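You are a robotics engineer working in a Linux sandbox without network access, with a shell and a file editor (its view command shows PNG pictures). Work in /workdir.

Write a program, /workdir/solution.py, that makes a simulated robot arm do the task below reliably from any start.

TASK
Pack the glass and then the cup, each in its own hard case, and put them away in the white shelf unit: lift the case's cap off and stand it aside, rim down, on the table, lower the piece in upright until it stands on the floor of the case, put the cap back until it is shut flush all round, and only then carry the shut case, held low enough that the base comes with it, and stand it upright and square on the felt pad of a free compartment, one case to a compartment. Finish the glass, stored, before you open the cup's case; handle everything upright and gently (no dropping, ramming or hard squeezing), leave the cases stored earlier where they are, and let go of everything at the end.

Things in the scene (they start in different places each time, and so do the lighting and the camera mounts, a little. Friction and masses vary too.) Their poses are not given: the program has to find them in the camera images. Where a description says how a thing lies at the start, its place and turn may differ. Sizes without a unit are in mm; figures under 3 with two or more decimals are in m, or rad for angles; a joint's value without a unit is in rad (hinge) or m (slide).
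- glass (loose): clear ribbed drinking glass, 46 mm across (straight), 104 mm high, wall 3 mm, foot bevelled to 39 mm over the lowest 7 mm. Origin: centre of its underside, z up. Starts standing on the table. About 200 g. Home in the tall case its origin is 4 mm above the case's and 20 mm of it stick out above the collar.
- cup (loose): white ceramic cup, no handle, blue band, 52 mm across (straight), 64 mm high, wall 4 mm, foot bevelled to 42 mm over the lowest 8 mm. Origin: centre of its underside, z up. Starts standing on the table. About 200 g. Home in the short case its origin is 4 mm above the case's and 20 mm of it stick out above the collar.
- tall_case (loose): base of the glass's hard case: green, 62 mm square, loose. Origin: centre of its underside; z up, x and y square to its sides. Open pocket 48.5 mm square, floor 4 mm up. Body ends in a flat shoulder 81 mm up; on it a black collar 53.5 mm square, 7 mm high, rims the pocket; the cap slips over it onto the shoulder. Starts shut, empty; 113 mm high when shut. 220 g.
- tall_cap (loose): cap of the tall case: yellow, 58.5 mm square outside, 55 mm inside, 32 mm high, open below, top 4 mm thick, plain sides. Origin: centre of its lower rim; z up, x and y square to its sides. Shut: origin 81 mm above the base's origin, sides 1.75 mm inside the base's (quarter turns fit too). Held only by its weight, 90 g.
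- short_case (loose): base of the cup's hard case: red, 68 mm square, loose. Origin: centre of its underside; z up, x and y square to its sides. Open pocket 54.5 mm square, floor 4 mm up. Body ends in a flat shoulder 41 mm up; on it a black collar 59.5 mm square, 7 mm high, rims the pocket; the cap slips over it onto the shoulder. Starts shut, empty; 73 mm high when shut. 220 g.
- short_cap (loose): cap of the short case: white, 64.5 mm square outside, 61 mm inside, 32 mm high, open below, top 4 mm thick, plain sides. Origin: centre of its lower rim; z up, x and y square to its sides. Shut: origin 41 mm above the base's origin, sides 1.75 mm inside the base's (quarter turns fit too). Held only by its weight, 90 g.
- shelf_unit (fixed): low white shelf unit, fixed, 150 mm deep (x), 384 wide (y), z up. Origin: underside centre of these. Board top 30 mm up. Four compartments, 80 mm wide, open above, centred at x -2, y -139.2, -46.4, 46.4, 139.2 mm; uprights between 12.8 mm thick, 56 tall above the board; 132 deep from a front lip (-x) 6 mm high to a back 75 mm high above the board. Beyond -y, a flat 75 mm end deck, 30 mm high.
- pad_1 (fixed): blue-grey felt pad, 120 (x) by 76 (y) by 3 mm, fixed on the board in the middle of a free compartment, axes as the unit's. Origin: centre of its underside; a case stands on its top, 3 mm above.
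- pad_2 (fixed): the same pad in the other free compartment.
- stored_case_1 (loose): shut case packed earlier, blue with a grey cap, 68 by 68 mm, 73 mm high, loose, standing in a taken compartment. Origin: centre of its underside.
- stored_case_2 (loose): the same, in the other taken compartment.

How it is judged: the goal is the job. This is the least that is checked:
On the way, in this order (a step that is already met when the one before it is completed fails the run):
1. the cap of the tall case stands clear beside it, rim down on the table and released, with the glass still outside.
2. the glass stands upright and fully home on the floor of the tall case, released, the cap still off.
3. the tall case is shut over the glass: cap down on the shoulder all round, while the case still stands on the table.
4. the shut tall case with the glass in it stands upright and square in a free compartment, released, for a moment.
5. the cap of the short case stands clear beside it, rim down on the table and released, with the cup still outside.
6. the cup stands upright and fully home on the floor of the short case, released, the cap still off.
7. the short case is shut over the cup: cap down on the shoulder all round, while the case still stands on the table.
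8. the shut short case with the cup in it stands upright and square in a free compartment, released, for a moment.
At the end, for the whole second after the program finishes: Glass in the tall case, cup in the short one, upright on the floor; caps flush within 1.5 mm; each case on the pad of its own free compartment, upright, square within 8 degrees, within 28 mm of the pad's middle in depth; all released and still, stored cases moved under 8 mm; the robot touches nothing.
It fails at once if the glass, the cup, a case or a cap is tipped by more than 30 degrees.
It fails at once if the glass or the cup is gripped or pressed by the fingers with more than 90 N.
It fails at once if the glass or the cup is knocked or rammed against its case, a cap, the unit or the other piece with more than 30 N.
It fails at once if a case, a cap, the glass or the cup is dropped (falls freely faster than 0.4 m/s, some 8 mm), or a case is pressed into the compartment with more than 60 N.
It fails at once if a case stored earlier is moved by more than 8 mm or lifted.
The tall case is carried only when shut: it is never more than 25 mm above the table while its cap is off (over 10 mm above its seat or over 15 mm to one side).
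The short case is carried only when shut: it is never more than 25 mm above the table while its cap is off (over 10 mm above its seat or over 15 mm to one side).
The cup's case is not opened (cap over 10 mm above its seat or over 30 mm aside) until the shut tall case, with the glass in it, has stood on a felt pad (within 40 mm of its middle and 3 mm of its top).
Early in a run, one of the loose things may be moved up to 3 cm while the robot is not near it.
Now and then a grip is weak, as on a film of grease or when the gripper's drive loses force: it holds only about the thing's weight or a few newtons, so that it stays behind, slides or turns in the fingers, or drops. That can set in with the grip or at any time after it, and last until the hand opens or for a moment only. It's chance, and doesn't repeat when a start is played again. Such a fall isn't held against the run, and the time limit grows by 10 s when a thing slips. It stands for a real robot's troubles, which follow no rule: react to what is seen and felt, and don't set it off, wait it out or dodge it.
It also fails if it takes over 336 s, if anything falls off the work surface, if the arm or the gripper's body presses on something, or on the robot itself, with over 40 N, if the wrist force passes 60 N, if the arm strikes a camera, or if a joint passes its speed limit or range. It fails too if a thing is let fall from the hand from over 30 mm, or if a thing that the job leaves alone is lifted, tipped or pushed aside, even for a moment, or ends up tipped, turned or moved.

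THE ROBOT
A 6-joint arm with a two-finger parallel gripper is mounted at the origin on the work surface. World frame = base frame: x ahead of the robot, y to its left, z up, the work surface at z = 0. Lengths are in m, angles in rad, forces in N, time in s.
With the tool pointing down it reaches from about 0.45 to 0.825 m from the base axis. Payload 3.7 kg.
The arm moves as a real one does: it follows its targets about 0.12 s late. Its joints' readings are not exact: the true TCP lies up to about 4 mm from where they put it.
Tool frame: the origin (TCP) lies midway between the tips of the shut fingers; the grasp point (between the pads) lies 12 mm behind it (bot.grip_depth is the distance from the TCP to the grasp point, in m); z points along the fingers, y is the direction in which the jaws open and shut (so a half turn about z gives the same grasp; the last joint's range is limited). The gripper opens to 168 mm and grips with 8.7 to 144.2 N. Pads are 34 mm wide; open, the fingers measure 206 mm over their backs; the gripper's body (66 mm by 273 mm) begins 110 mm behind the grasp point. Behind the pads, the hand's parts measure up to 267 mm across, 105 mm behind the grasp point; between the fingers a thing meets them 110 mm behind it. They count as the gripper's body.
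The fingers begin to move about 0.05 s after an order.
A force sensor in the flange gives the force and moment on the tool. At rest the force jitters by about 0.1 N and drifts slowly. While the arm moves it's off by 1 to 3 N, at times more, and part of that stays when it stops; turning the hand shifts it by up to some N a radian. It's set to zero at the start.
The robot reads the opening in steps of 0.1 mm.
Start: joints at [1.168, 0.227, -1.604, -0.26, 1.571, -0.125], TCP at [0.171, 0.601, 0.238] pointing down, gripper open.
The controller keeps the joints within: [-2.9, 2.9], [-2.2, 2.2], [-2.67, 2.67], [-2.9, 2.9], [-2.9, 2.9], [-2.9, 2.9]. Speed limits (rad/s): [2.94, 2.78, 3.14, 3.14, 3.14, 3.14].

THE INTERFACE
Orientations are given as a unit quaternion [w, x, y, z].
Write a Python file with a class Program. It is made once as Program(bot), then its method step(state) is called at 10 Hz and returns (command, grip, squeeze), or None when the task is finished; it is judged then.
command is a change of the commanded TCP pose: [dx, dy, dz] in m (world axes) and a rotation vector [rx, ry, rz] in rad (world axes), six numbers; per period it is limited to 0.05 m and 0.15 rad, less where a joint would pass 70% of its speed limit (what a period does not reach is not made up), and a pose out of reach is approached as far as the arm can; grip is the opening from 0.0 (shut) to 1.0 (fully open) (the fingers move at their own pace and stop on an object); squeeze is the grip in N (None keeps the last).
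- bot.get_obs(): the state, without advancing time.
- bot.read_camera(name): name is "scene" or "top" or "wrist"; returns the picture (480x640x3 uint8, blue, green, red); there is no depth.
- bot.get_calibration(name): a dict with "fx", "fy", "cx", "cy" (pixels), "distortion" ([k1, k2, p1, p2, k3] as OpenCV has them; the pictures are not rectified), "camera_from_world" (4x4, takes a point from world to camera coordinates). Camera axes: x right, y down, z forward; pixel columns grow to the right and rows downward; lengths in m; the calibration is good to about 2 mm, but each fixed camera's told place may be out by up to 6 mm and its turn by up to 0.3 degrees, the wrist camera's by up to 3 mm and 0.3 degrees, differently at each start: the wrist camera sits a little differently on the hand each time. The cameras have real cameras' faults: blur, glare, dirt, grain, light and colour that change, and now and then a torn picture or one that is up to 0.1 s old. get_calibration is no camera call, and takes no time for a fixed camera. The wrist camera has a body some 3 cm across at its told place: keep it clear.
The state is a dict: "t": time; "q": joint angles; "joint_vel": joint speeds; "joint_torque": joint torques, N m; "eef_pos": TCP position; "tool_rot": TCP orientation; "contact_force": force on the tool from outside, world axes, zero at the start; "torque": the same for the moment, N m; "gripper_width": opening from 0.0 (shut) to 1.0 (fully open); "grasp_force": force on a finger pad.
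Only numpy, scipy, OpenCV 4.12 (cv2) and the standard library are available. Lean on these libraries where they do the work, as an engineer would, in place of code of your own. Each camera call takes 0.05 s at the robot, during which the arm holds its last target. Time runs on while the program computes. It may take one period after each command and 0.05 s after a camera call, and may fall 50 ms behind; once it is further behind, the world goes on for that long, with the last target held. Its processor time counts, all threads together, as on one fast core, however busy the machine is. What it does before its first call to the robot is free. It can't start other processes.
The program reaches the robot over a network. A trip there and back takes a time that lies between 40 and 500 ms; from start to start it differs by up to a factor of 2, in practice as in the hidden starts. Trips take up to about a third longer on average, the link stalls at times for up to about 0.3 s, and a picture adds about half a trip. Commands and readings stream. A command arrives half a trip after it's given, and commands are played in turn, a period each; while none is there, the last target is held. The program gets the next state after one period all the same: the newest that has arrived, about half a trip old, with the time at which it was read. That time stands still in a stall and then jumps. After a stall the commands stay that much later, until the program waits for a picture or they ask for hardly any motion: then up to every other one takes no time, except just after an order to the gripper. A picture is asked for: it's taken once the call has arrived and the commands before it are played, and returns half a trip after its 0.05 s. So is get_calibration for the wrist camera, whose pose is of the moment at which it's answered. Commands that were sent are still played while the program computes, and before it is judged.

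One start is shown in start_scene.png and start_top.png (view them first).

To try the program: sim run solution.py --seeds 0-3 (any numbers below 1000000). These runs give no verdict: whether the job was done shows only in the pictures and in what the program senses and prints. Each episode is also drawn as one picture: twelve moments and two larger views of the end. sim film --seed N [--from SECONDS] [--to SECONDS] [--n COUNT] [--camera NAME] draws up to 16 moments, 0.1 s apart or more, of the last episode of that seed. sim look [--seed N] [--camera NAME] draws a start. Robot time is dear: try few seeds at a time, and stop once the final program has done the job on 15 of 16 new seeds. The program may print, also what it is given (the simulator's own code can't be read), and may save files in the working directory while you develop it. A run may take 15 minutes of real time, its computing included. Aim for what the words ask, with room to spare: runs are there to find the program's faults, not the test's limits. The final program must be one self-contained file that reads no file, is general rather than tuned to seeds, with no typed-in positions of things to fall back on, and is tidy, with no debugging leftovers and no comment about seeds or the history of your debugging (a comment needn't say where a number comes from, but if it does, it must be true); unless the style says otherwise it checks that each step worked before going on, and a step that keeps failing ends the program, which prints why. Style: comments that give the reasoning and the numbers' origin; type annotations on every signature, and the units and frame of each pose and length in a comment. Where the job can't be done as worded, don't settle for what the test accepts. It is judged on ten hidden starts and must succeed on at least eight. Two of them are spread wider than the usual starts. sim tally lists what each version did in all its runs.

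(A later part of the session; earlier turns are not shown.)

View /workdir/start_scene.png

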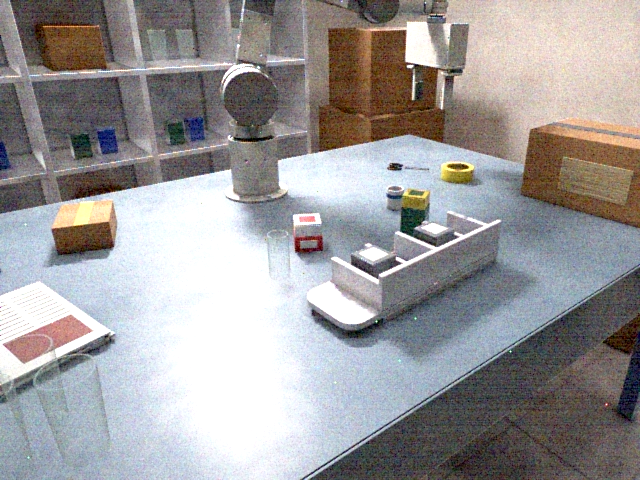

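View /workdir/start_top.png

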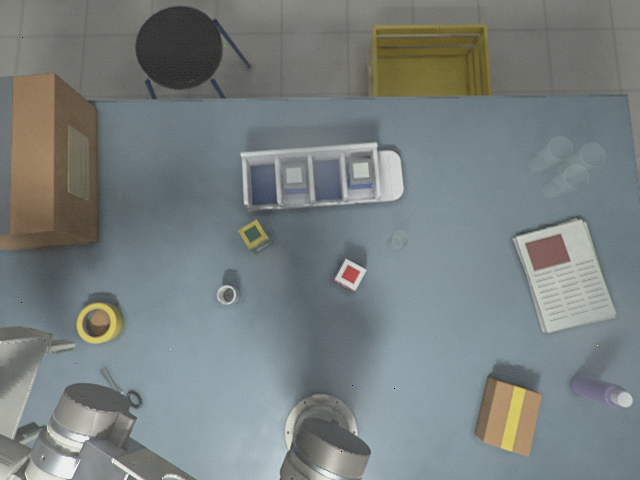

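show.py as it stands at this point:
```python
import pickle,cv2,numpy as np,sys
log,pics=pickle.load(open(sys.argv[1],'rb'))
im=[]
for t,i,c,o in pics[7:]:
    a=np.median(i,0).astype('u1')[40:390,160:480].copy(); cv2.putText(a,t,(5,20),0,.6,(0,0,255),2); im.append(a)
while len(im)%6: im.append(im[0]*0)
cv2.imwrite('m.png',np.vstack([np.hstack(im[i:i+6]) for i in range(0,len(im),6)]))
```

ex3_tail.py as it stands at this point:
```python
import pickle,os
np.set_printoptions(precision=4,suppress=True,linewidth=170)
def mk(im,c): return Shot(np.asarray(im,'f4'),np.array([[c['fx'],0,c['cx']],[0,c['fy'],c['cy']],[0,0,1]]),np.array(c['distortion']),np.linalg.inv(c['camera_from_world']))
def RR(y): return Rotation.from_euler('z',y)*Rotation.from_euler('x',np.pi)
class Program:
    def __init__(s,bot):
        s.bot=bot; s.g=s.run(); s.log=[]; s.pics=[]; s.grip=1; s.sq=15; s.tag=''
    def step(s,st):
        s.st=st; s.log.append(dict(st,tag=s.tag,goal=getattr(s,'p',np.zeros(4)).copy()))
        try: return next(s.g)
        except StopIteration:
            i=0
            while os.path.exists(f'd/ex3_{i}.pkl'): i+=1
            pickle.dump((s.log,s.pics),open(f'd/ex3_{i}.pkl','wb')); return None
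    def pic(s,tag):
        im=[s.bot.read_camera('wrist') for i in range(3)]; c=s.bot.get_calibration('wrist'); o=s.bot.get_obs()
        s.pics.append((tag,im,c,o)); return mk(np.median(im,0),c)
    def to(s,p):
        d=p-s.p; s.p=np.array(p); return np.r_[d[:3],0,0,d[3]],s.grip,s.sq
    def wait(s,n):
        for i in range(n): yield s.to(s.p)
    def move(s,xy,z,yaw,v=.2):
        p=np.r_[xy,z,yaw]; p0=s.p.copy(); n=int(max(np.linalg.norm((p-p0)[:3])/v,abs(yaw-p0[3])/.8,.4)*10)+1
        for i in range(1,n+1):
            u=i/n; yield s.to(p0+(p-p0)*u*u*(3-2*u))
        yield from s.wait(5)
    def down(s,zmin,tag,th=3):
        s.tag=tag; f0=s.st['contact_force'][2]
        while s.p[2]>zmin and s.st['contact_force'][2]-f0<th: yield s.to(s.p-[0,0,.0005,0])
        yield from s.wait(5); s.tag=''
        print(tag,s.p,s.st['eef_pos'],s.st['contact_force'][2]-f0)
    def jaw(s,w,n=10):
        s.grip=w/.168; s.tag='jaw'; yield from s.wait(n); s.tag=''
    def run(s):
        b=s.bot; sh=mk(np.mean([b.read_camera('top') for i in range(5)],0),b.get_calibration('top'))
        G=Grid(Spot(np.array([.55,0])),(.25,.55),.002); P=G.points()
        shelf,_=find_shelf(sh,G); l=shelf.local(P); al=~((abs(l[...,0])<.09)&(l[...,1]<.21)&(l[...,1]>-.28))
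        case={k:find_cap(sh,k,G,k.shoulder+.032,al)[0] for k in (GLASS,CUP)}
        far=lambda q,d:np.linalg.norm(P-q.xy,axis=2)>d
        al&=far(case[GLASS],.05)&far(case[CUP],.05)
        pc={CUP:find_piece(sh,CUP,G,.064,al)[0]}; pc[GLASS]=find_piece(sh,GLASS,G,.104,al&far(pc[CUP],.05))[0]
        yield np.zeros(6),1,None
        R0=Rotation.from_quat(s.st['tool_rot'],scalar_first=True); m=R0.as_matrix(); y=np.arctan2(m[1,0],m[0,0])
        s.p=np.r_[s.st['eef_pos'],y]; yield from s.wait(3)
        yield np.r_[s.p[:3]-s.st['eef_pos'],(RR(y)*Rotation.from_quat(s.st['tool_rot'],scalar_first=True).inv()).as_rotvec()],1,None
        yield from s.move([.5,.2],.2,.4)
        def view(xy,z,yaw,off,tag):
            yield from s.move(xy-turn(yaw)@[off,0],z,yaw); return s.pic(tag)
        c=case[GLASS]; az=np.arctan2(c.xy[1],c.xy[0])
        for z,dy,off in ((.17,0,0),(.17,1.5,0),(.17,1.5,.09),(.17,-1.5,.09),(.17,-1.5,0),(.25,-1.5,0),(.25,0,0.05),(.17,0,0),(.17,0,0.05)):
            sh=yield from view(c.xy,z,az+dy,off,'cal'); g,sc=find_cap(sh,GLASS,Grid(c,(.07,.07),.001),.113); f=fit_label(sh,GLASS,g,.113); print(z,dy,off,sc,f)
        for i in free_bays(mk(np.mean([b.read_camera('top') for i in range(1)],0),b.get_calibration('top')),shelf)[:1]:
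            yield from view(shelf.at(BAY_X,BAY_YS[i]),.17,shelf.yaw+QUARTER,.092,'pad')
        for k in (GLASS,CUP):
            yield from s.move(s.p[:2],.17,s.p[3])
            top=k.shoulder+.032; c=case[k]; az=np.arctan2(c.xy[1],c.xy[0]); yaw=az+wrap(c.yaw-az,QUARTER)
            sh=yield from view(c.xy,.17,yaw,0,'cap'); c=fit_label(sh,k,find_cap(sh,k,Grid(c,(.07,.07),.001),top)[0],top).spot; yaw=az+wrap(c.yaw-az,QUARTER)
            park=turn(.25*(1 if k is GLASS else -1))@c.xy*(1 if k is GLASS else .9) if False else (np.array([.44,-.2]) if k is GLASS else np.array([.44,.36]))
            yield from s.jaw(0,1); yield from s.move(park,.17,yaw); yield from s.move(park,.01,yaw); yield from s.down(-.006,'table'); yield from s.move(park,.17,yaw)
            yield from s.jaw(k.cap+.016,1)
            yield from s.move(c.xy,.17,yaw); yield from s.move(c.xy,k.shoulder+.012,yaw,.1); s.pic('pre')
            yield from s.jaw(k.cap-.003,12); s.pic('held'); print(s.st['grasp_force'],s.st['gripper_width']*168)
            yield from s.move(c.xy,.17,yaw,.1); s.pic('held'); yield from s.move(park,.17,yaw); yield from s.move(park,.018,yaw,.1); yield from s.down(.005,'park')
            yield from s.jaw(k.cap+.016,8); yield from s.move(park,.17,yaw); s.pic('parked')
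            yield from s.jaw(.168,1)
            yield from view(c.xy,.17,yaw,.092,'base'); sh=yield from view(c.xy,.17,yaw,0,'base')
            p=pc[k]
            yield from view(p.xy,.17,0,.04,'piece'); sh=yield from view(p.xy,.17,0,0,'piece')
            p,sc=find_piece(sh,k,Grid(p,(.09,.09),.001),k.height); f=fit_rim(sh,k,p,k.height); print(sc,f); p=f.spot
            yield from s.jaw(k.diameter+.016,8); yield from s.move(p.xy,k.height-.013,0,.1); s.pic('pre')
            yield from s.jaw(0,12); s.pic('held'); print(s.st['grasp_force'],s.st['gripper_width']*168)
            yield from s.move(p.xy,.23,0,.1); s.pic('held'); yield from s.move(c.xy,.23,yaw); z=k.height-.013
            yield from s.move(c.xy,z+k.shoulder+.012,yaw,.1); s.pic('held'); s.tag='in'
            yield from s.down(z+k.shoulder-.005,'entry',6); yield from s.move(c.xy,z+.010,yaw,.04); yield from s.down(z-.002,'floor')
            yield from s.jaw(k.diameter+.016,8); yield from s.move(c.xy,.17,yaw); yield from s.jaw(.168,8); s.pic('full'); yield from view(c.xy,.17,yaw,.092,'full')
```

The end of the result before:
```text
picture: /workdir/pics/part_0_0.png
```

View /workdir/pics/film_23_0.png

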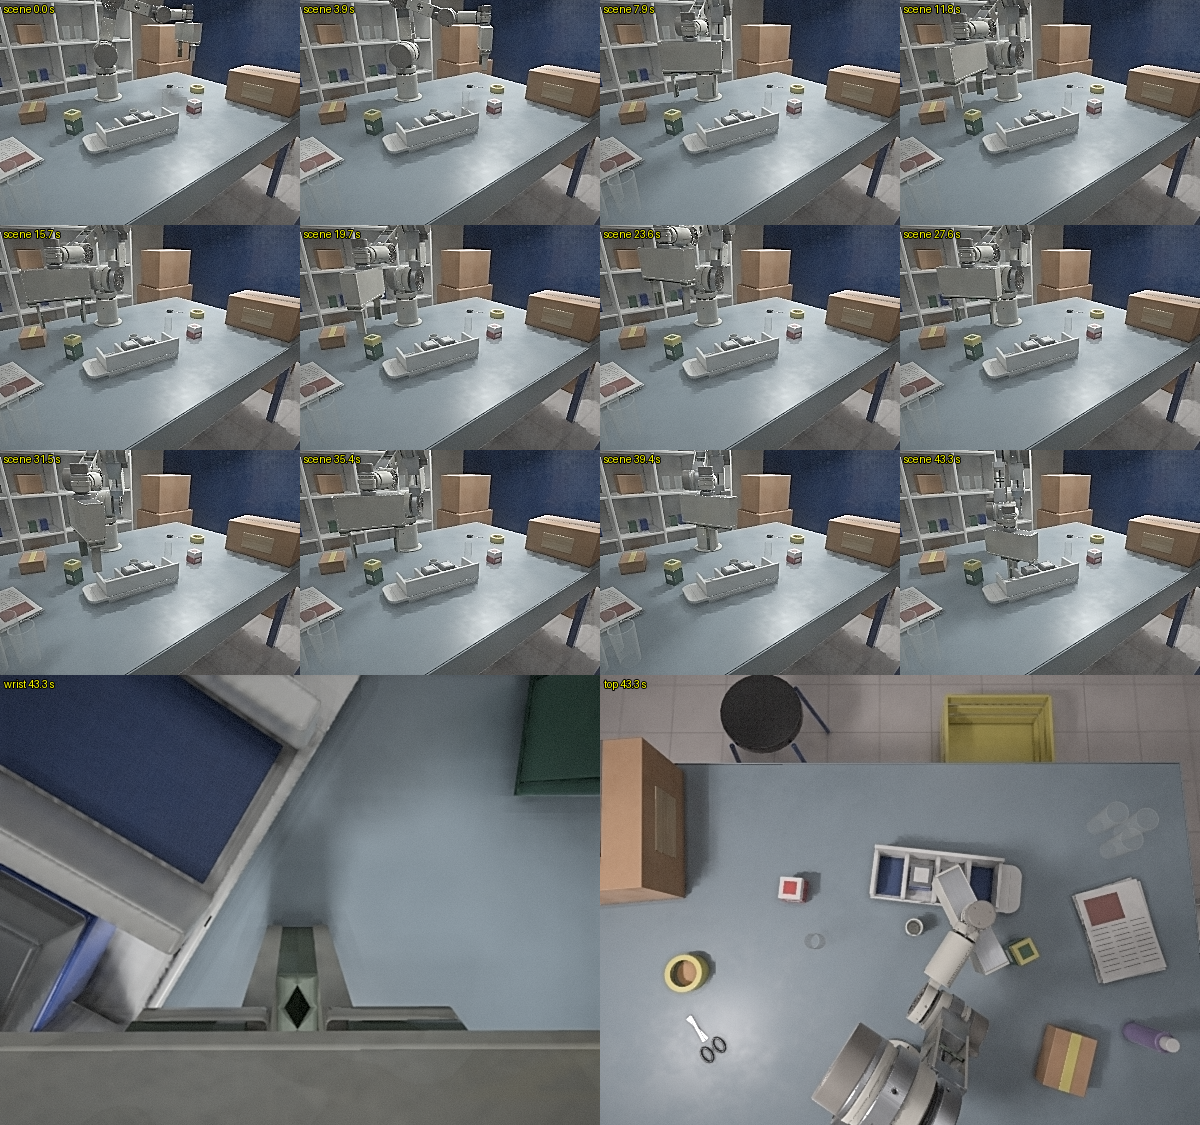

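```bash
cd /workdir; python3 - <<'E'
s=open('ex3_tail.py').read()
s=s.replace("def down(s,zmin,tag,th=3):","def down(s,zmin,tag,th=2,v=.0003):").replace("[0,0,.0005,0]","[0,0,v,0]")
s=s.replace("s.move(park,.01,yaw); yield from s.down(-.006,'table')","s.move(park,.006,yaw); yield from s.down(-.006,'table',2,.0001)")
s=s.replace("s.sq=15","s.sq=10").replace("park,.018,yaw,.1","park,.015,yaw,.1").replace("'entry',6)","'entry',6,.001)").replace("z+.010,yaw","z+.008,yaw")
s=s.replace("        try: return next(s.g)","        if len(s.log)%100==0: pickle.dump((s.log,s.pics),open('d/ex3_tmp.pkl','wb'))\n        try: return next(s.g)")
open('ex3_tail.py','w').write(s)
E
cat src/a_head.py src/b_vision.py ex3_tail.py > ex3.py; time sim run ex3.py --seeds 0;  python3 show.py d/ex3_0.pkl
```

View /workdir/m.png

```text
seed 0: stopped at 104.57 s: the program stopped with an error, or used up its computing time (104.57 s, 2.2 s of it while the program computed)
  peaks (forces smoothed over 0.04 s; joint_speed as a share of its limit): {'wrist_N': 34.24, 'joint_speed': 0.42}
  printed:
    Traceback (most recent call last):
      File "/workdir/ex3.py", line 374, in step
        if len(s.log)%100==0: pickle.dump((s.log,s.pics),open('d/ex3_tmp.pkl','wb'))
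                              ~~~~~~~~~~~^^^^^^^^^^^^^^^^^^^^^^^^^^^^^^^^^^^^^^^^^^^
    OSError: [Errno 27] File too large
    0.17 0 0 0.931864321231842 Fit(spot=Spot(xy=array([ 0.3577, -0.3743]), yaw=np.float64(2.014556771936845)), growth=np.float64(0.0002850758387645067), agreement=1.0)
    0.17 1.5 0 0.9146726727485657 Fit(spot=Spot(xy=array([ 0.3586, -0.3756]), yaw=np.float64(0.4453237386537974)), growth=np.float64(0.0003472334270677768), agreement=1.0)
    0.17 1.5 0.09 0.9288756251335144 Fit(spot=Spot(xy=array([ 0.3584, -0.376 ]), yaw=np.float64(2.013153475752166)), growth=np.float64(0.00021332783862025573), agreement=1.0)
    0.17 -1.5 0.09 0.9185901880264282 Fit(spot=Spot(xy=array([ 0.3592, -0.3732]), yaw=np.float64(0.44386157822928224)), growth=np.float64(0.0002902413364344954), agreement=1.0)
    0.17 -1.5 0 0.9317476749420166 Fit(spot=Spot(xy=array([ 0.3589, -0.3737]), yaw=np.float64(2.0147600581849576)), growth=np.float64(0.000275892063840333), agreement=1.0)
    0.25 -1.5 0 0.9328680038452148 Fit(spot=Spot(xy=array([ 0.3596, -0.3731]), yaw=np.float64(2.0154545008757774)), growth=np.float64(0.00021714017318435783), agreement=1.0)
    0.25 0 0.05 0.9319347143173218 Fit(spot=Spot(xy=array([ 0.358 , -0.3737]), yaw=np.float64(2.01442798923526)), growth=np.float64(0.00014765301502579179), agreement=1.0)
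    0.17 0 0 0.9339656829833984 Fit(spot=Spot(xy=array([ 0.3579, -0.3742]), yaw=np.float64(2.015996441340992)), growth=np.float64(0.0002559203190886898), agreement=1.0)
    0.17 0 0.05 0.9338135719299316 Fit(spot=Spot(xy=array([ 0.3579, -0.3742]), yaw=np.float64(2.0144385135951755)), growth=np.float64(0.0002606576126955154), agreement=1.0)
    table [ 0.44   -0.2    -0.0029 -1.1248] [ 0.4402 -0.1995 -0.0018] 12.831348144420161
    10.000289310410153 58.41904535174385
    park [ 0.44   -0.2     0.0117 -1.1248] [ 0.4406 -0.1999  0.0132] 11.200685099207703
    0.5500880479812622 Fit(spot=Spot(xy=array([0.3909, 0.2291]), yaw=0.0), growth=np.float64(-0.0002878773863649411), agreement=0.9583333333333334)
    10.0002053193748 44.92765147006309
    entry [ 0.3579 -0.3739  0.167  -1.1248] [ 0.3581 -0.3734  0.1678] 0.16377147616453347
    floor [ 0.3579 -0.3739  0.0942 -1.1248] [ 0.3584 -0.374   0.0958] 9.067405793640042
seed 0 drawn, picture: /workdir/pics/film_24_0.png
1 run

real	2m1.535s
user	0m0.033s
sys	0m0.015s
Traceback (most recent call last):
  File "/workdir/show.py", line 2, in <module>
    log,pics=pickle.load(open(sys.argv[1],'rb'))
                         ~~~~^^^^^^^^^^^^^^^^^^
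FileNotFoundError: [Errno 2] No such file or directory: 'd/ex3_0.pkl'
```

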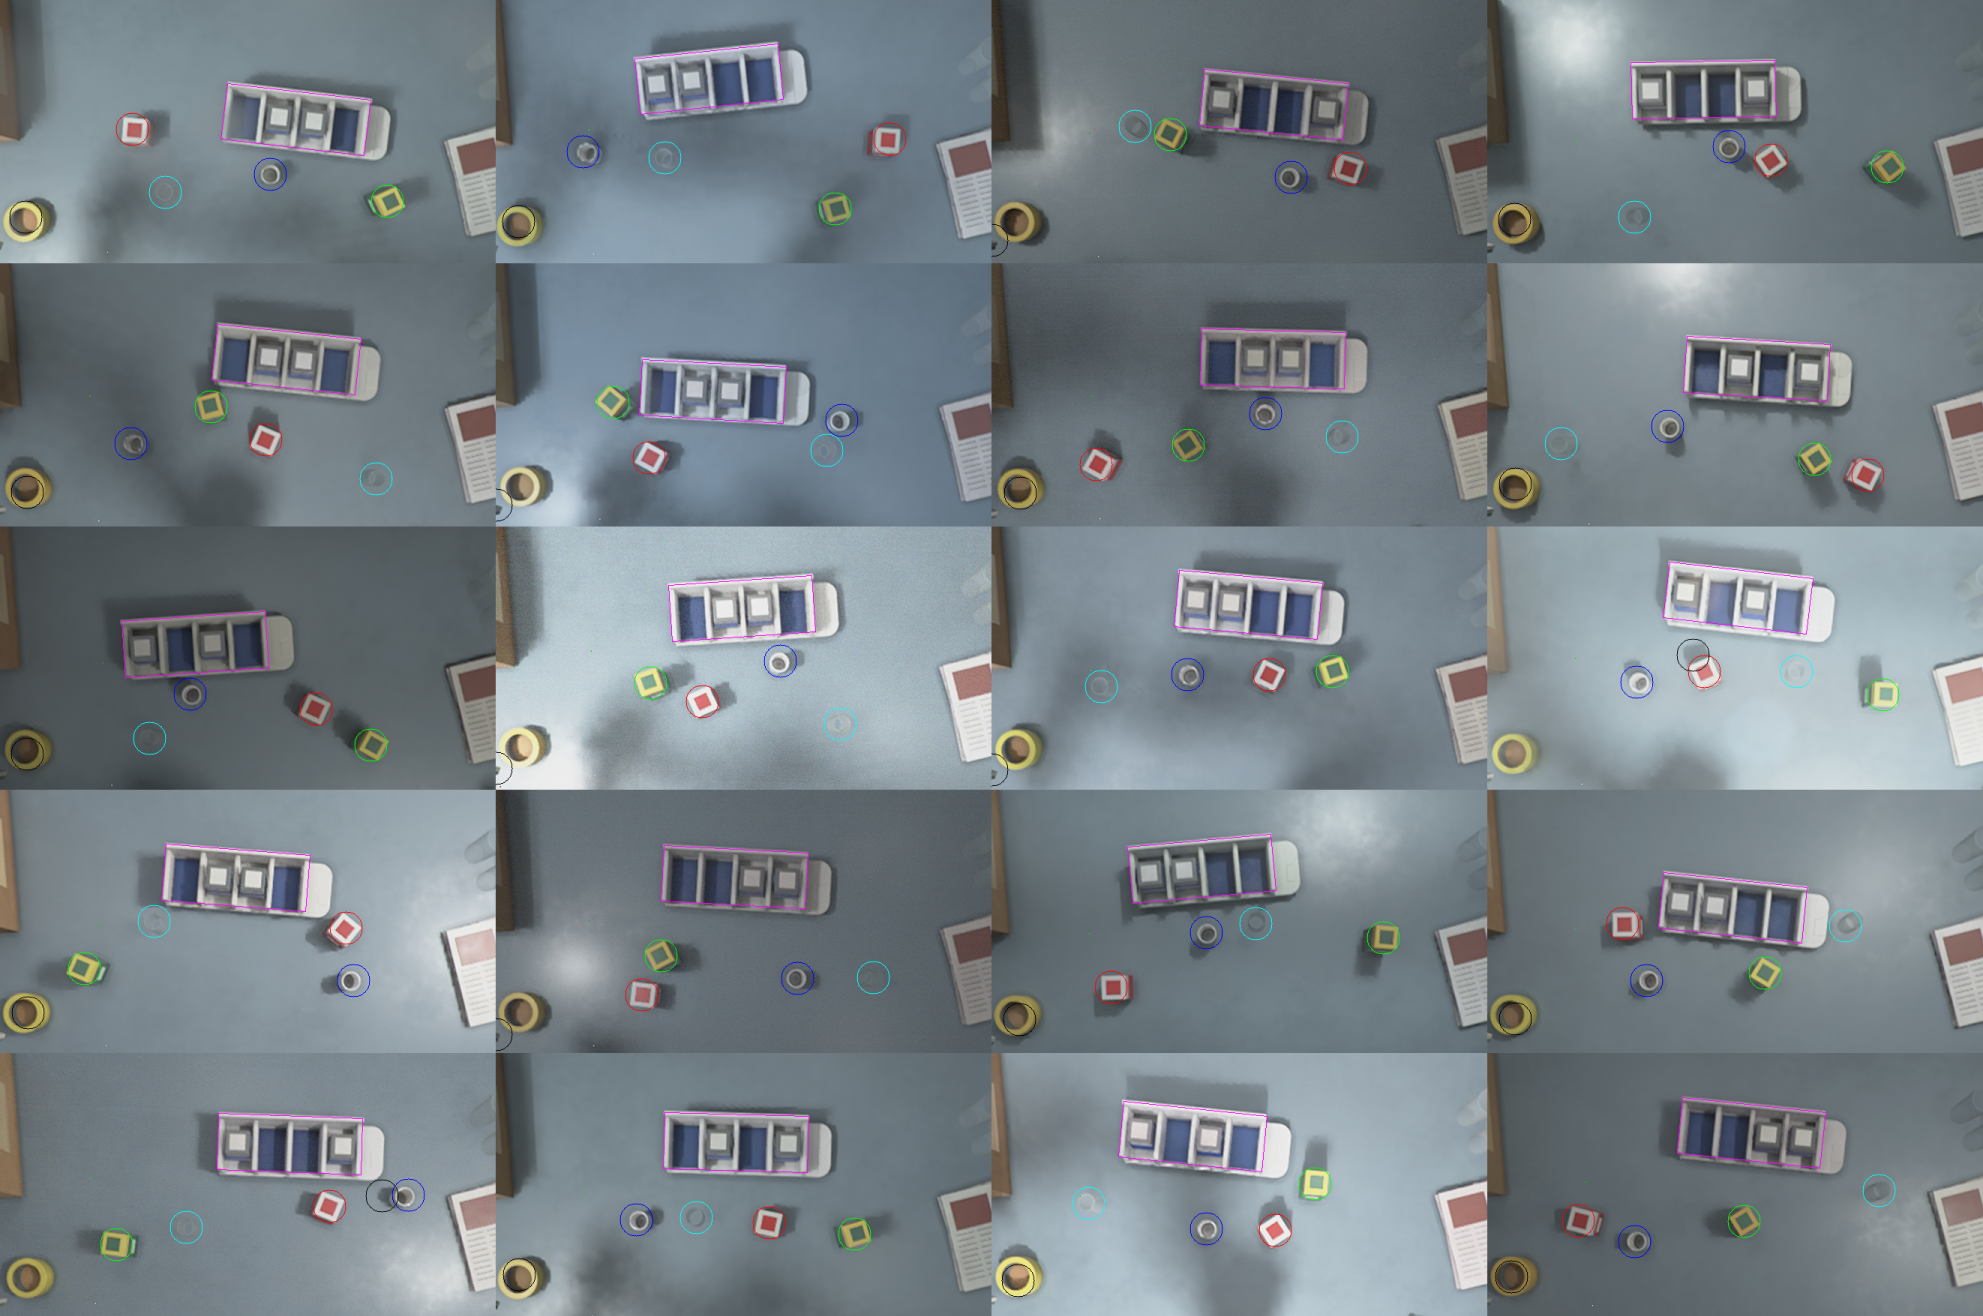

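```bash
cd /workdir; python3 - <<'E'
import pickle
u=pickle._Unpickler(open('d/ex3_tmp.pkl','rb'))
try: u.load()
except Exception as e: print('trunc',type(e))
log=[v for v in u.memo.values() if isinstance(v,dict) and 'tag' in v]
pics=[v for v in u.memo.values() if isinstance(v,tuple) and len(v)==4 and isinstance(v[0],str) and isinstance(v[1],list)]
print(len(log),len(pics)); pickle.dump((log,pics),open('d/ex3_0.pkl','wb'))
s=open('ex3_tail.py').read()
s=s.replace("        if len(s.log)%100==0: pickle.dump((s.log,s.pics),open('d/ex3_tmp.pkl','wb'))\n","")
s=s.replace("s.pics.append((tag,im,c,o))","s.pics.append((tag,[np.median(im,0).astype('u1')],c,o))").replace("for k in (GLASS,CUP):\n            yield","for k in (CUP,):\n            yield")
s=s.replace("((.17,0,0),(.17,1.5,0),(.17,1.5,.09),(.17,-1.5,.09),(.17,-1.5,0),(.25,-1.5,0),(.25,0,0.05),(.17,0,0),(.17,0,0.05))","()").replace("[:1]:","[:0]:")
open('ex3_tail.py','w').write(s)
E
cat src/a_head.py src/b_vision.py ex3_tail.py > ex3.py; sim run ex3.py --seeds 0
cat > show.py <<'E'
import pickle,cv2,numpy as np,sys
pics=pickle.load(open('d/ex3_0.pkl','rb'))[1][9:]+pickle.load(open('d/ex3_1.pkl','rb'))[1]
im=[]
for t,i,c,o in pics:
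    a=np.median(i,0).astype('u1')[30:390,180:460].copy(); cv2.putText(a,t,(5,20),0,.6,(0,0,255),2); im.append(a)
while len(im)%7: im.append(im[0]*0)
cv2.imwrite('m.png',np.vstack([np.hstack(im[i:i+7]) for i in range(0,len(im),7)]))
np.set_printoptions(precision=2,suppress=True,linewidth=170)
for f in (0,1):
  log=pickle.load(open(f'd/ex3_{f}.pkl','rb'))[0]
  for i in range(len(log)-1):
    if log[i]['tag'] in('table','park','floor') and log[i+1]['tag']!=log[i]['tag']:
        print(log[i]['tag'])
        for l in log[i-13:i+2]: print(round(l['t'],2),l['goal'][2]*1e3//.01/100,(l['eef_pos']-l['goal'][:3])*1e3,l['contact_force'],l['torque'])
E
python3 show.py
```

View /workdir/m.png

```text
trunc <class 'EOFError'>
900 24
seed 0: ran (67.16 s, 1.16 s of it while the program computed)
  peaks (forces smoothed over 0.04 s; joint_speed as a share of its limit): {'wrist_N': 14.74, 'joint_speed': 0.36}
  printed:
    table [ 0.44    0.36   -0.0032 -0.0786] [ 0.4402  0.3605 -0.0021] 10.563708794291264
    9.999835845082998 64.44432805618379
    park [ 0.44    0.36    0.0147 -0.0786] [0.441  0.3609 0.0168] 7.0964652869827445
    0.5116865038871765 Fit(spot=Spot(xy=array([ 0.4303, -0.0635]), yaw=0.0), growth=np.float64(-0.00037324397636171944), agreement=1.0)
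    10.003274814225733 52.262778240685634
    entry [ 0.5488  0.3029  0.087  -0.0786] [0.5489 0.3032 0.0877] 0.5431804663951567
    floor [ 0.5488  0.3029  0.0536 -0.0786] [0.5496 0.3036 0.0553] 9.2474817711716
seed 0 drawn, picture: /workdir/pics/film_25_0.png
1 run
table
48.23 -2.1 [0.26 0.45 1.15] [  2.64 -17.11  -0.06] [-0.56 -0.11 -0.17]
48.33 -2.2 [0.24 0.44 1.15] [  2.56 -17.1    0.14] [-0.57 -0.09 -0.15]
48.42 -2.3 [0.27 0.42 1.17] [  2.61 -16.75   0.1 ] [-0.56 -0.11 -0.16]
48.52 -2.4 [0.23 0.45 1.14] [  2.75 -17.02   0.06] [-0.56 -0.1  -0.18]
48.62 -2.5 [0.25 0.45 1.14] [  2.82 -17.12   0.11] [-0.56 -0.09 -0.17]
48.73 -2.6 [0.26 0.44 1.15] [  3.1  -16.84   0.31] [-0.55 -0.1  -0.16]
48.83 -2.7 [0.25 0.45 1.15] [  2.92 -16.8    0.22] [-0.56 -0.1  -0.16]
48.92 -2.8 [0.25 0.44 1.15] [  3.03 -16.87   0.4 ] [-0.55 -0.11 -0.16]
49.02 -2.9 [0.21 0.49 1.13] [  2.48 -16.16   1.89] [-0.42  0.08 -0.17]
49.12 -2.9 [0.21 0.46 1.08] [ -1.59 -14.     9.09] [ 0.3   1.29 -0.12]
49.23 -2.9 [0.23 0.47 1.09] [ -3.56 -12.78  12.15] [ 0.62  1.82 -0.12]
49.33 -2.9 [0.22 0.47 1.08] [ -3.72 -12.79  12.12] [ 0.61  1.83 -0.12]
49.42 -2.9 [0.21 0.47 1.07] [ -3.74 -12.85  12.1 ] [ 0.62  1.82 -0.13]
49.52 -2.9 [0.21 0.47 1.06] [ -3.6  -12.87  12.14] [ 0.62  1.81 -0.13]
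49.62 3.02 [ 0.22  0.47 -4.85] [ -3.5  -12.85  11.85] [ 0.63  1.83 -0.13]
park
61.58 14.09 [0.58 0.21 2.09] [  2.96 -17.05  -1.1 ] [-0.57 -0.1  -0.17]
61.67 13.79 [0.42 0.3  1.79] [  2.93 -16.96  -1.24] [-0.55 -0.1  -0.16]
61.77 13.49 [0.34 0.35 1.58] [  2.84 -16.8   -1.33] [-0.57 -0.08 -0.17]
61.88 13.19 [0.35 0.34 1.54] [  3.22 -16.45  -1.27] [-0.56 -0.1  -0.17]
61.98 12.89 [0.26 0.4  1.47] [  3.24 -16.54  -1.23] [-0.55 -0.09 -0.16]
62.08 12.59 [0.23 0.44 1.44] [  3.49 -16.7   -1.07] [-0.56 -0.1  -0.18]
62.17 12.29 [0.23 0.43 1.43] [  3.08 -16.52  -0.88] [-0.55 -0.12 -0.17]
62.27 11.99 [0.2  0.45 1.41] [  2.99 -16.53  -0.91] [-0.56 -0.1  -0.16]
62.38 11.69 [0.28 0.38 1.5 ] [  1.28 -15.79   4.65] [-0.38  0.47 -0.19]
62.48 11.69 [0.54 0.19 1.52] [  0.34 -15.07   8.91] [-0.16  0.84 -0.2 ]
62.58 11.69 [0.63 0.1  1.47] [ -0.01 -14.96  10.39] [-0.16  0.92 -0.2 ]
62.67 11.69 [0.65 0.11 1.47] [ -0.52 -14.86  10.4 ] [-0.11  1.04 -0.21]
62.77 11.69 [0.65 0.12 1.47] [ -0.58 -14.76  10.37] [-0.11  1.04 -0.22]
62.88 11.69 [0.65 0.11 1.47] [ -0.4  -14.82  10.1 ] [-0.09  1.03 -0.21]
62.98 11.69 [0.63 0.1  1.44] [ -0.33 -14.86  10.29] [-0.12  1.04 -0.21]
floor
91.0 96.6 [0.19 0.43 1.41] [  1.92 -16.2   -1.75] [-0.42 -0.   -0.19]
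91.1 96.3 [0.2  0.44 1.4 ] [  2.04 -15.96  -1.81] [-0.43 -0.02 -0.16]
91.2 96.0 [0.2  0.44 1.41] [  1.88 -16.18  -1.61] [-0.42  0.   -0.16]
91.3 95.7 [0.2  0.45 1.4 ] [  1.94 -16.12  -1.62] [-0.42 -0.01 -0.17]
91.4 95.4 [0.18 0.45 1.39] [  2.19 -16.07  -1.51] [-0.42  0.   -0.16]
91.5 95.1 [0.19 0.44 1.41] [  1.93 -16.17  -1.26] [-0.42 -0.02 -0.17]
91.6 94.8 [0.19 0.45 1.4 ] [  2.08 -16.31  -1.53] [-0.42 -0.03 -0.18]
91.7 94.5 [0.17 0.46 1.38] [  2.06 -16.1   -1.13] [-0.4  -0.01 -0.17]
91.8 94.2 [0.33 0.22 1.67] [  0.92 -15.28   3.22] [-0.12  0.42 -0.19]
91.9 94.2 [0.45 0.09 1.57] [  1.01 -14.87   5.57] [ 0.    0.32 -0.17]
92.0 94.2 [ 0.56 -0.09  1.6 ] [  0.25 -14.16   7.75] [ 0.15  0.57 -0.18]
92.1 94.2 [ 0.58 -0.1   1.62] [  0.06 -14.17   7.35] [ 0.13  0.59 -0.16]
92.13 94.2 [ 0.57 -0.1   1.61] [  0.34 -14.26   7.29] [ 0.13  0.58 -0.17]
92.13 94.2 [ 0.57 -0.1   1.61] [  0.34 -14.26   7.29] [ 0.13  0.58 -0.17]
92.4 94.2 [ 0.58 -0.1   1.62] [  0.36 -14.07   7.19] [ 0.12  0.57 -0.18]
table
19.2 -2.4 [0.18 0.41 1.11] [ 7.53 -9.22 -0.19] [-0.33 -0.24 -0.11]
19.3 -2.5 [0.19 0.39 1.1 ] [ 7.25 -9.08 -0.23] [-0.31 -0.25 -0.11]
19.4 -2.6 [0.18 0.39 1.11] [ 7.21 -9.34 -0.42] [-0.32 -0.25 -0.09]
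19.5 -2.7 [0.19 0.41 1.13] [ 7.36 -9.05 -0.27] [-0.3  -0.24 -0.11]
19.6 -2.8 [0.18 0.41 1.12] [ 7.72 -8.85 -0.22] [-0.31 -0.26 -0.09]
19.7 -2.9 [0.17 0.4  1.1 ] [ 7.61 -8.91 -0.35] [-0.31 -0.24 -0.1 ]
19.8 -3.0 [0.19 0.42 1.12] [ 7.56 -8.63  0.02] [-0.3  -0.25 -0.09]
19.9 -3.1 [0.19 0.41 1.12] [ 7.36 -8.8  -0.11] [-0.3  -0.25 -0.09]
20.0 -3.2 [0.2  0.41 1.13] [ 6.45 -9.51  2.15] [-0.52  0.09 -0.09]
20.1 -3.2 [0.21 0.42 1.1 ] [  3.21 -11.67   6.68] [-1.15  1.03 -0.1 ]
20.2 -3.2 [0.22 0.42 1.09] [  0.84 -13.56  10.42] [-1.65  1.8  -0.07]
20.3 -3.2 [0.22 0.43 1.09] [  0.39 -13.65  10.66] [-1.71  1.88 -0.07]
20.4 -3.2 [0.23 0.42 1.09] [  0.27 -13.69  10.46] [-1.72  1.88 -0.06]
20.5 -3.2 [0.21 0.46 1.09] [  0.59 -13.63  10.47] [-1.73  1.89 -0.08]
20.6 2.73 [ 0.23  0.42 -4.85] [  0.54 -13.71  10.52] [-1.73  1.87 -0.06]
park
31.99 21.66 [-0.59 -0.15 15.46] [ 7.49 -8.52 -1.27] [-0.29 -0.24 -0.1 ]
32.09 16.74 [-0.78 -0.26 10.64] [ 7.19 -8.64 -1.92] [-0.31 -0.24 -0.09]
32.19 14.99 [-0.67 -0.18  5.48] [ 7.08 -8.74 -1.53] [-0.29 -0.22 -0.1 ]
32.29 14.99 [-0.26  0.06  1.82] [  0.68 -13.01  16.8 ] [-1.51  1.42 -0.13]
32.39 14.99 [0.76 0.71 1.77] [  4.27 -10.23  10.75] [-1.12  0.69 -0.11]
32.49 14.99 [0.82 0.74 1.8 ] [ 5.95 -9.27  4.79] [-0.76  0.26 -0.12]
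32.59 14.99 [0.8  0.74 1.79] [ 5.83 -9.53  4.21] [-0.73  0.23 -0.12]
32.69 14.99 [0.81 0.74 1.79] [ 5.58 -9.48  5.  ] [-0.75  0.24 -0.1 ]
32.79 14.69 [0.82 0.75 2.08] [ 4.72 -9.95  8.49] [-0.95  0.52 -0.11]
32.89 14.69 [0.87 0.78 2.08] [  4.41 -10.19   9.53] [-1.05  0.62 -0.13]
32.99 14.69 [0.98 0.83 2.03] [  3.92 -10.5   12.21] [-1.17  0.77 -0.11]
33.09 14.69 [1.02 0.86 2.05] [  3.83 -10.51  12.05] [-1.19  0.78 -0.1 ]
33.19 14.69 [1.   0.87 2.04] [  3.92 -10.5   12.15] [-1.17  0.79 -0.1 ]
33.29 14.69 [1.02 0.89 2.07] [  3.67 -10.53  12.09] [-1.18  0.8  -0.11]
33.39 14.69 [1.01 0.85 2.03] [  3.75 -10.3   12.1 ] [-1.19  0.78 -0.11]
floor
59.78 55.99 [0.23 0.41 1.44] [ 7.71 -8.36 -2.62] [-0.3  -0.25 -0.1 ]
59.88 55.69 [0.22 0.42 1.43] [ 7.95 -8.59 -2.41] [-0.28 -0.25 -0.11]
59.98 55.39 [0.25 0.42 1.45] [ 7.93 -8.64 -2.47] [-0.3  -0.26 -0.1 ]
60.08 55.09 [0.22 0.44 1.43] [ 8.12 -8.78 -2.63] [-0.32 -0.26 -0.1 ]
60.18 54.79 [0.23 0.43 1.44] [ 7.94 -8.61 -2.77] [-0.31 -0.25 -0.1 ]
60.28 54.49 [0.23 0.42 1.43] [ 7.67 -8.46 -2.34] [-0.28 -0.23 -0.11]
60.38 54.19 [0.23 0.42 1.42] [ 7.61 -8.41 -2.86] [-0.28 -0.25 -0.09]
60.48 53.89 [0.36 0.46 1.55] [ 7.38 -8.65 -0.56] [-0.41 -0.16 -0.1 ]
60.58 53.59 [0.53 0.55 1.8 ] [ 6.41 -9.22  2.14] [-0.53  0.07 -0.11]
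60.68 53.59 [0.71 0.6  1.74] [ 5.69 -9.72  5.56] [-0.64  0.29 -0.13]
60.78 53.59 [0.84 0.66 1.72] [ 5.43 -9.95  7.14] [-0.7   0.4  -0.11]
60.88 53.59 [0.85 0.69 1.72] [  5.25 -10.05   6.85] [-0.67  0.38 -0.14]
60.98 53.59 [0.87 0.67 1.73] [ 5.49 -9.89  6.91] [-0.69  0.36 -0.12]
61.08 53.59 [0.87 0.69 1.74] [  5.3  -10.05   6.85] [-0.68  0.38 -0.13]
61.18 53.59 [0.87 0.66 1.73] [  5.28 -10.03   6.86] [-0.68  0.38 -0.13]
```

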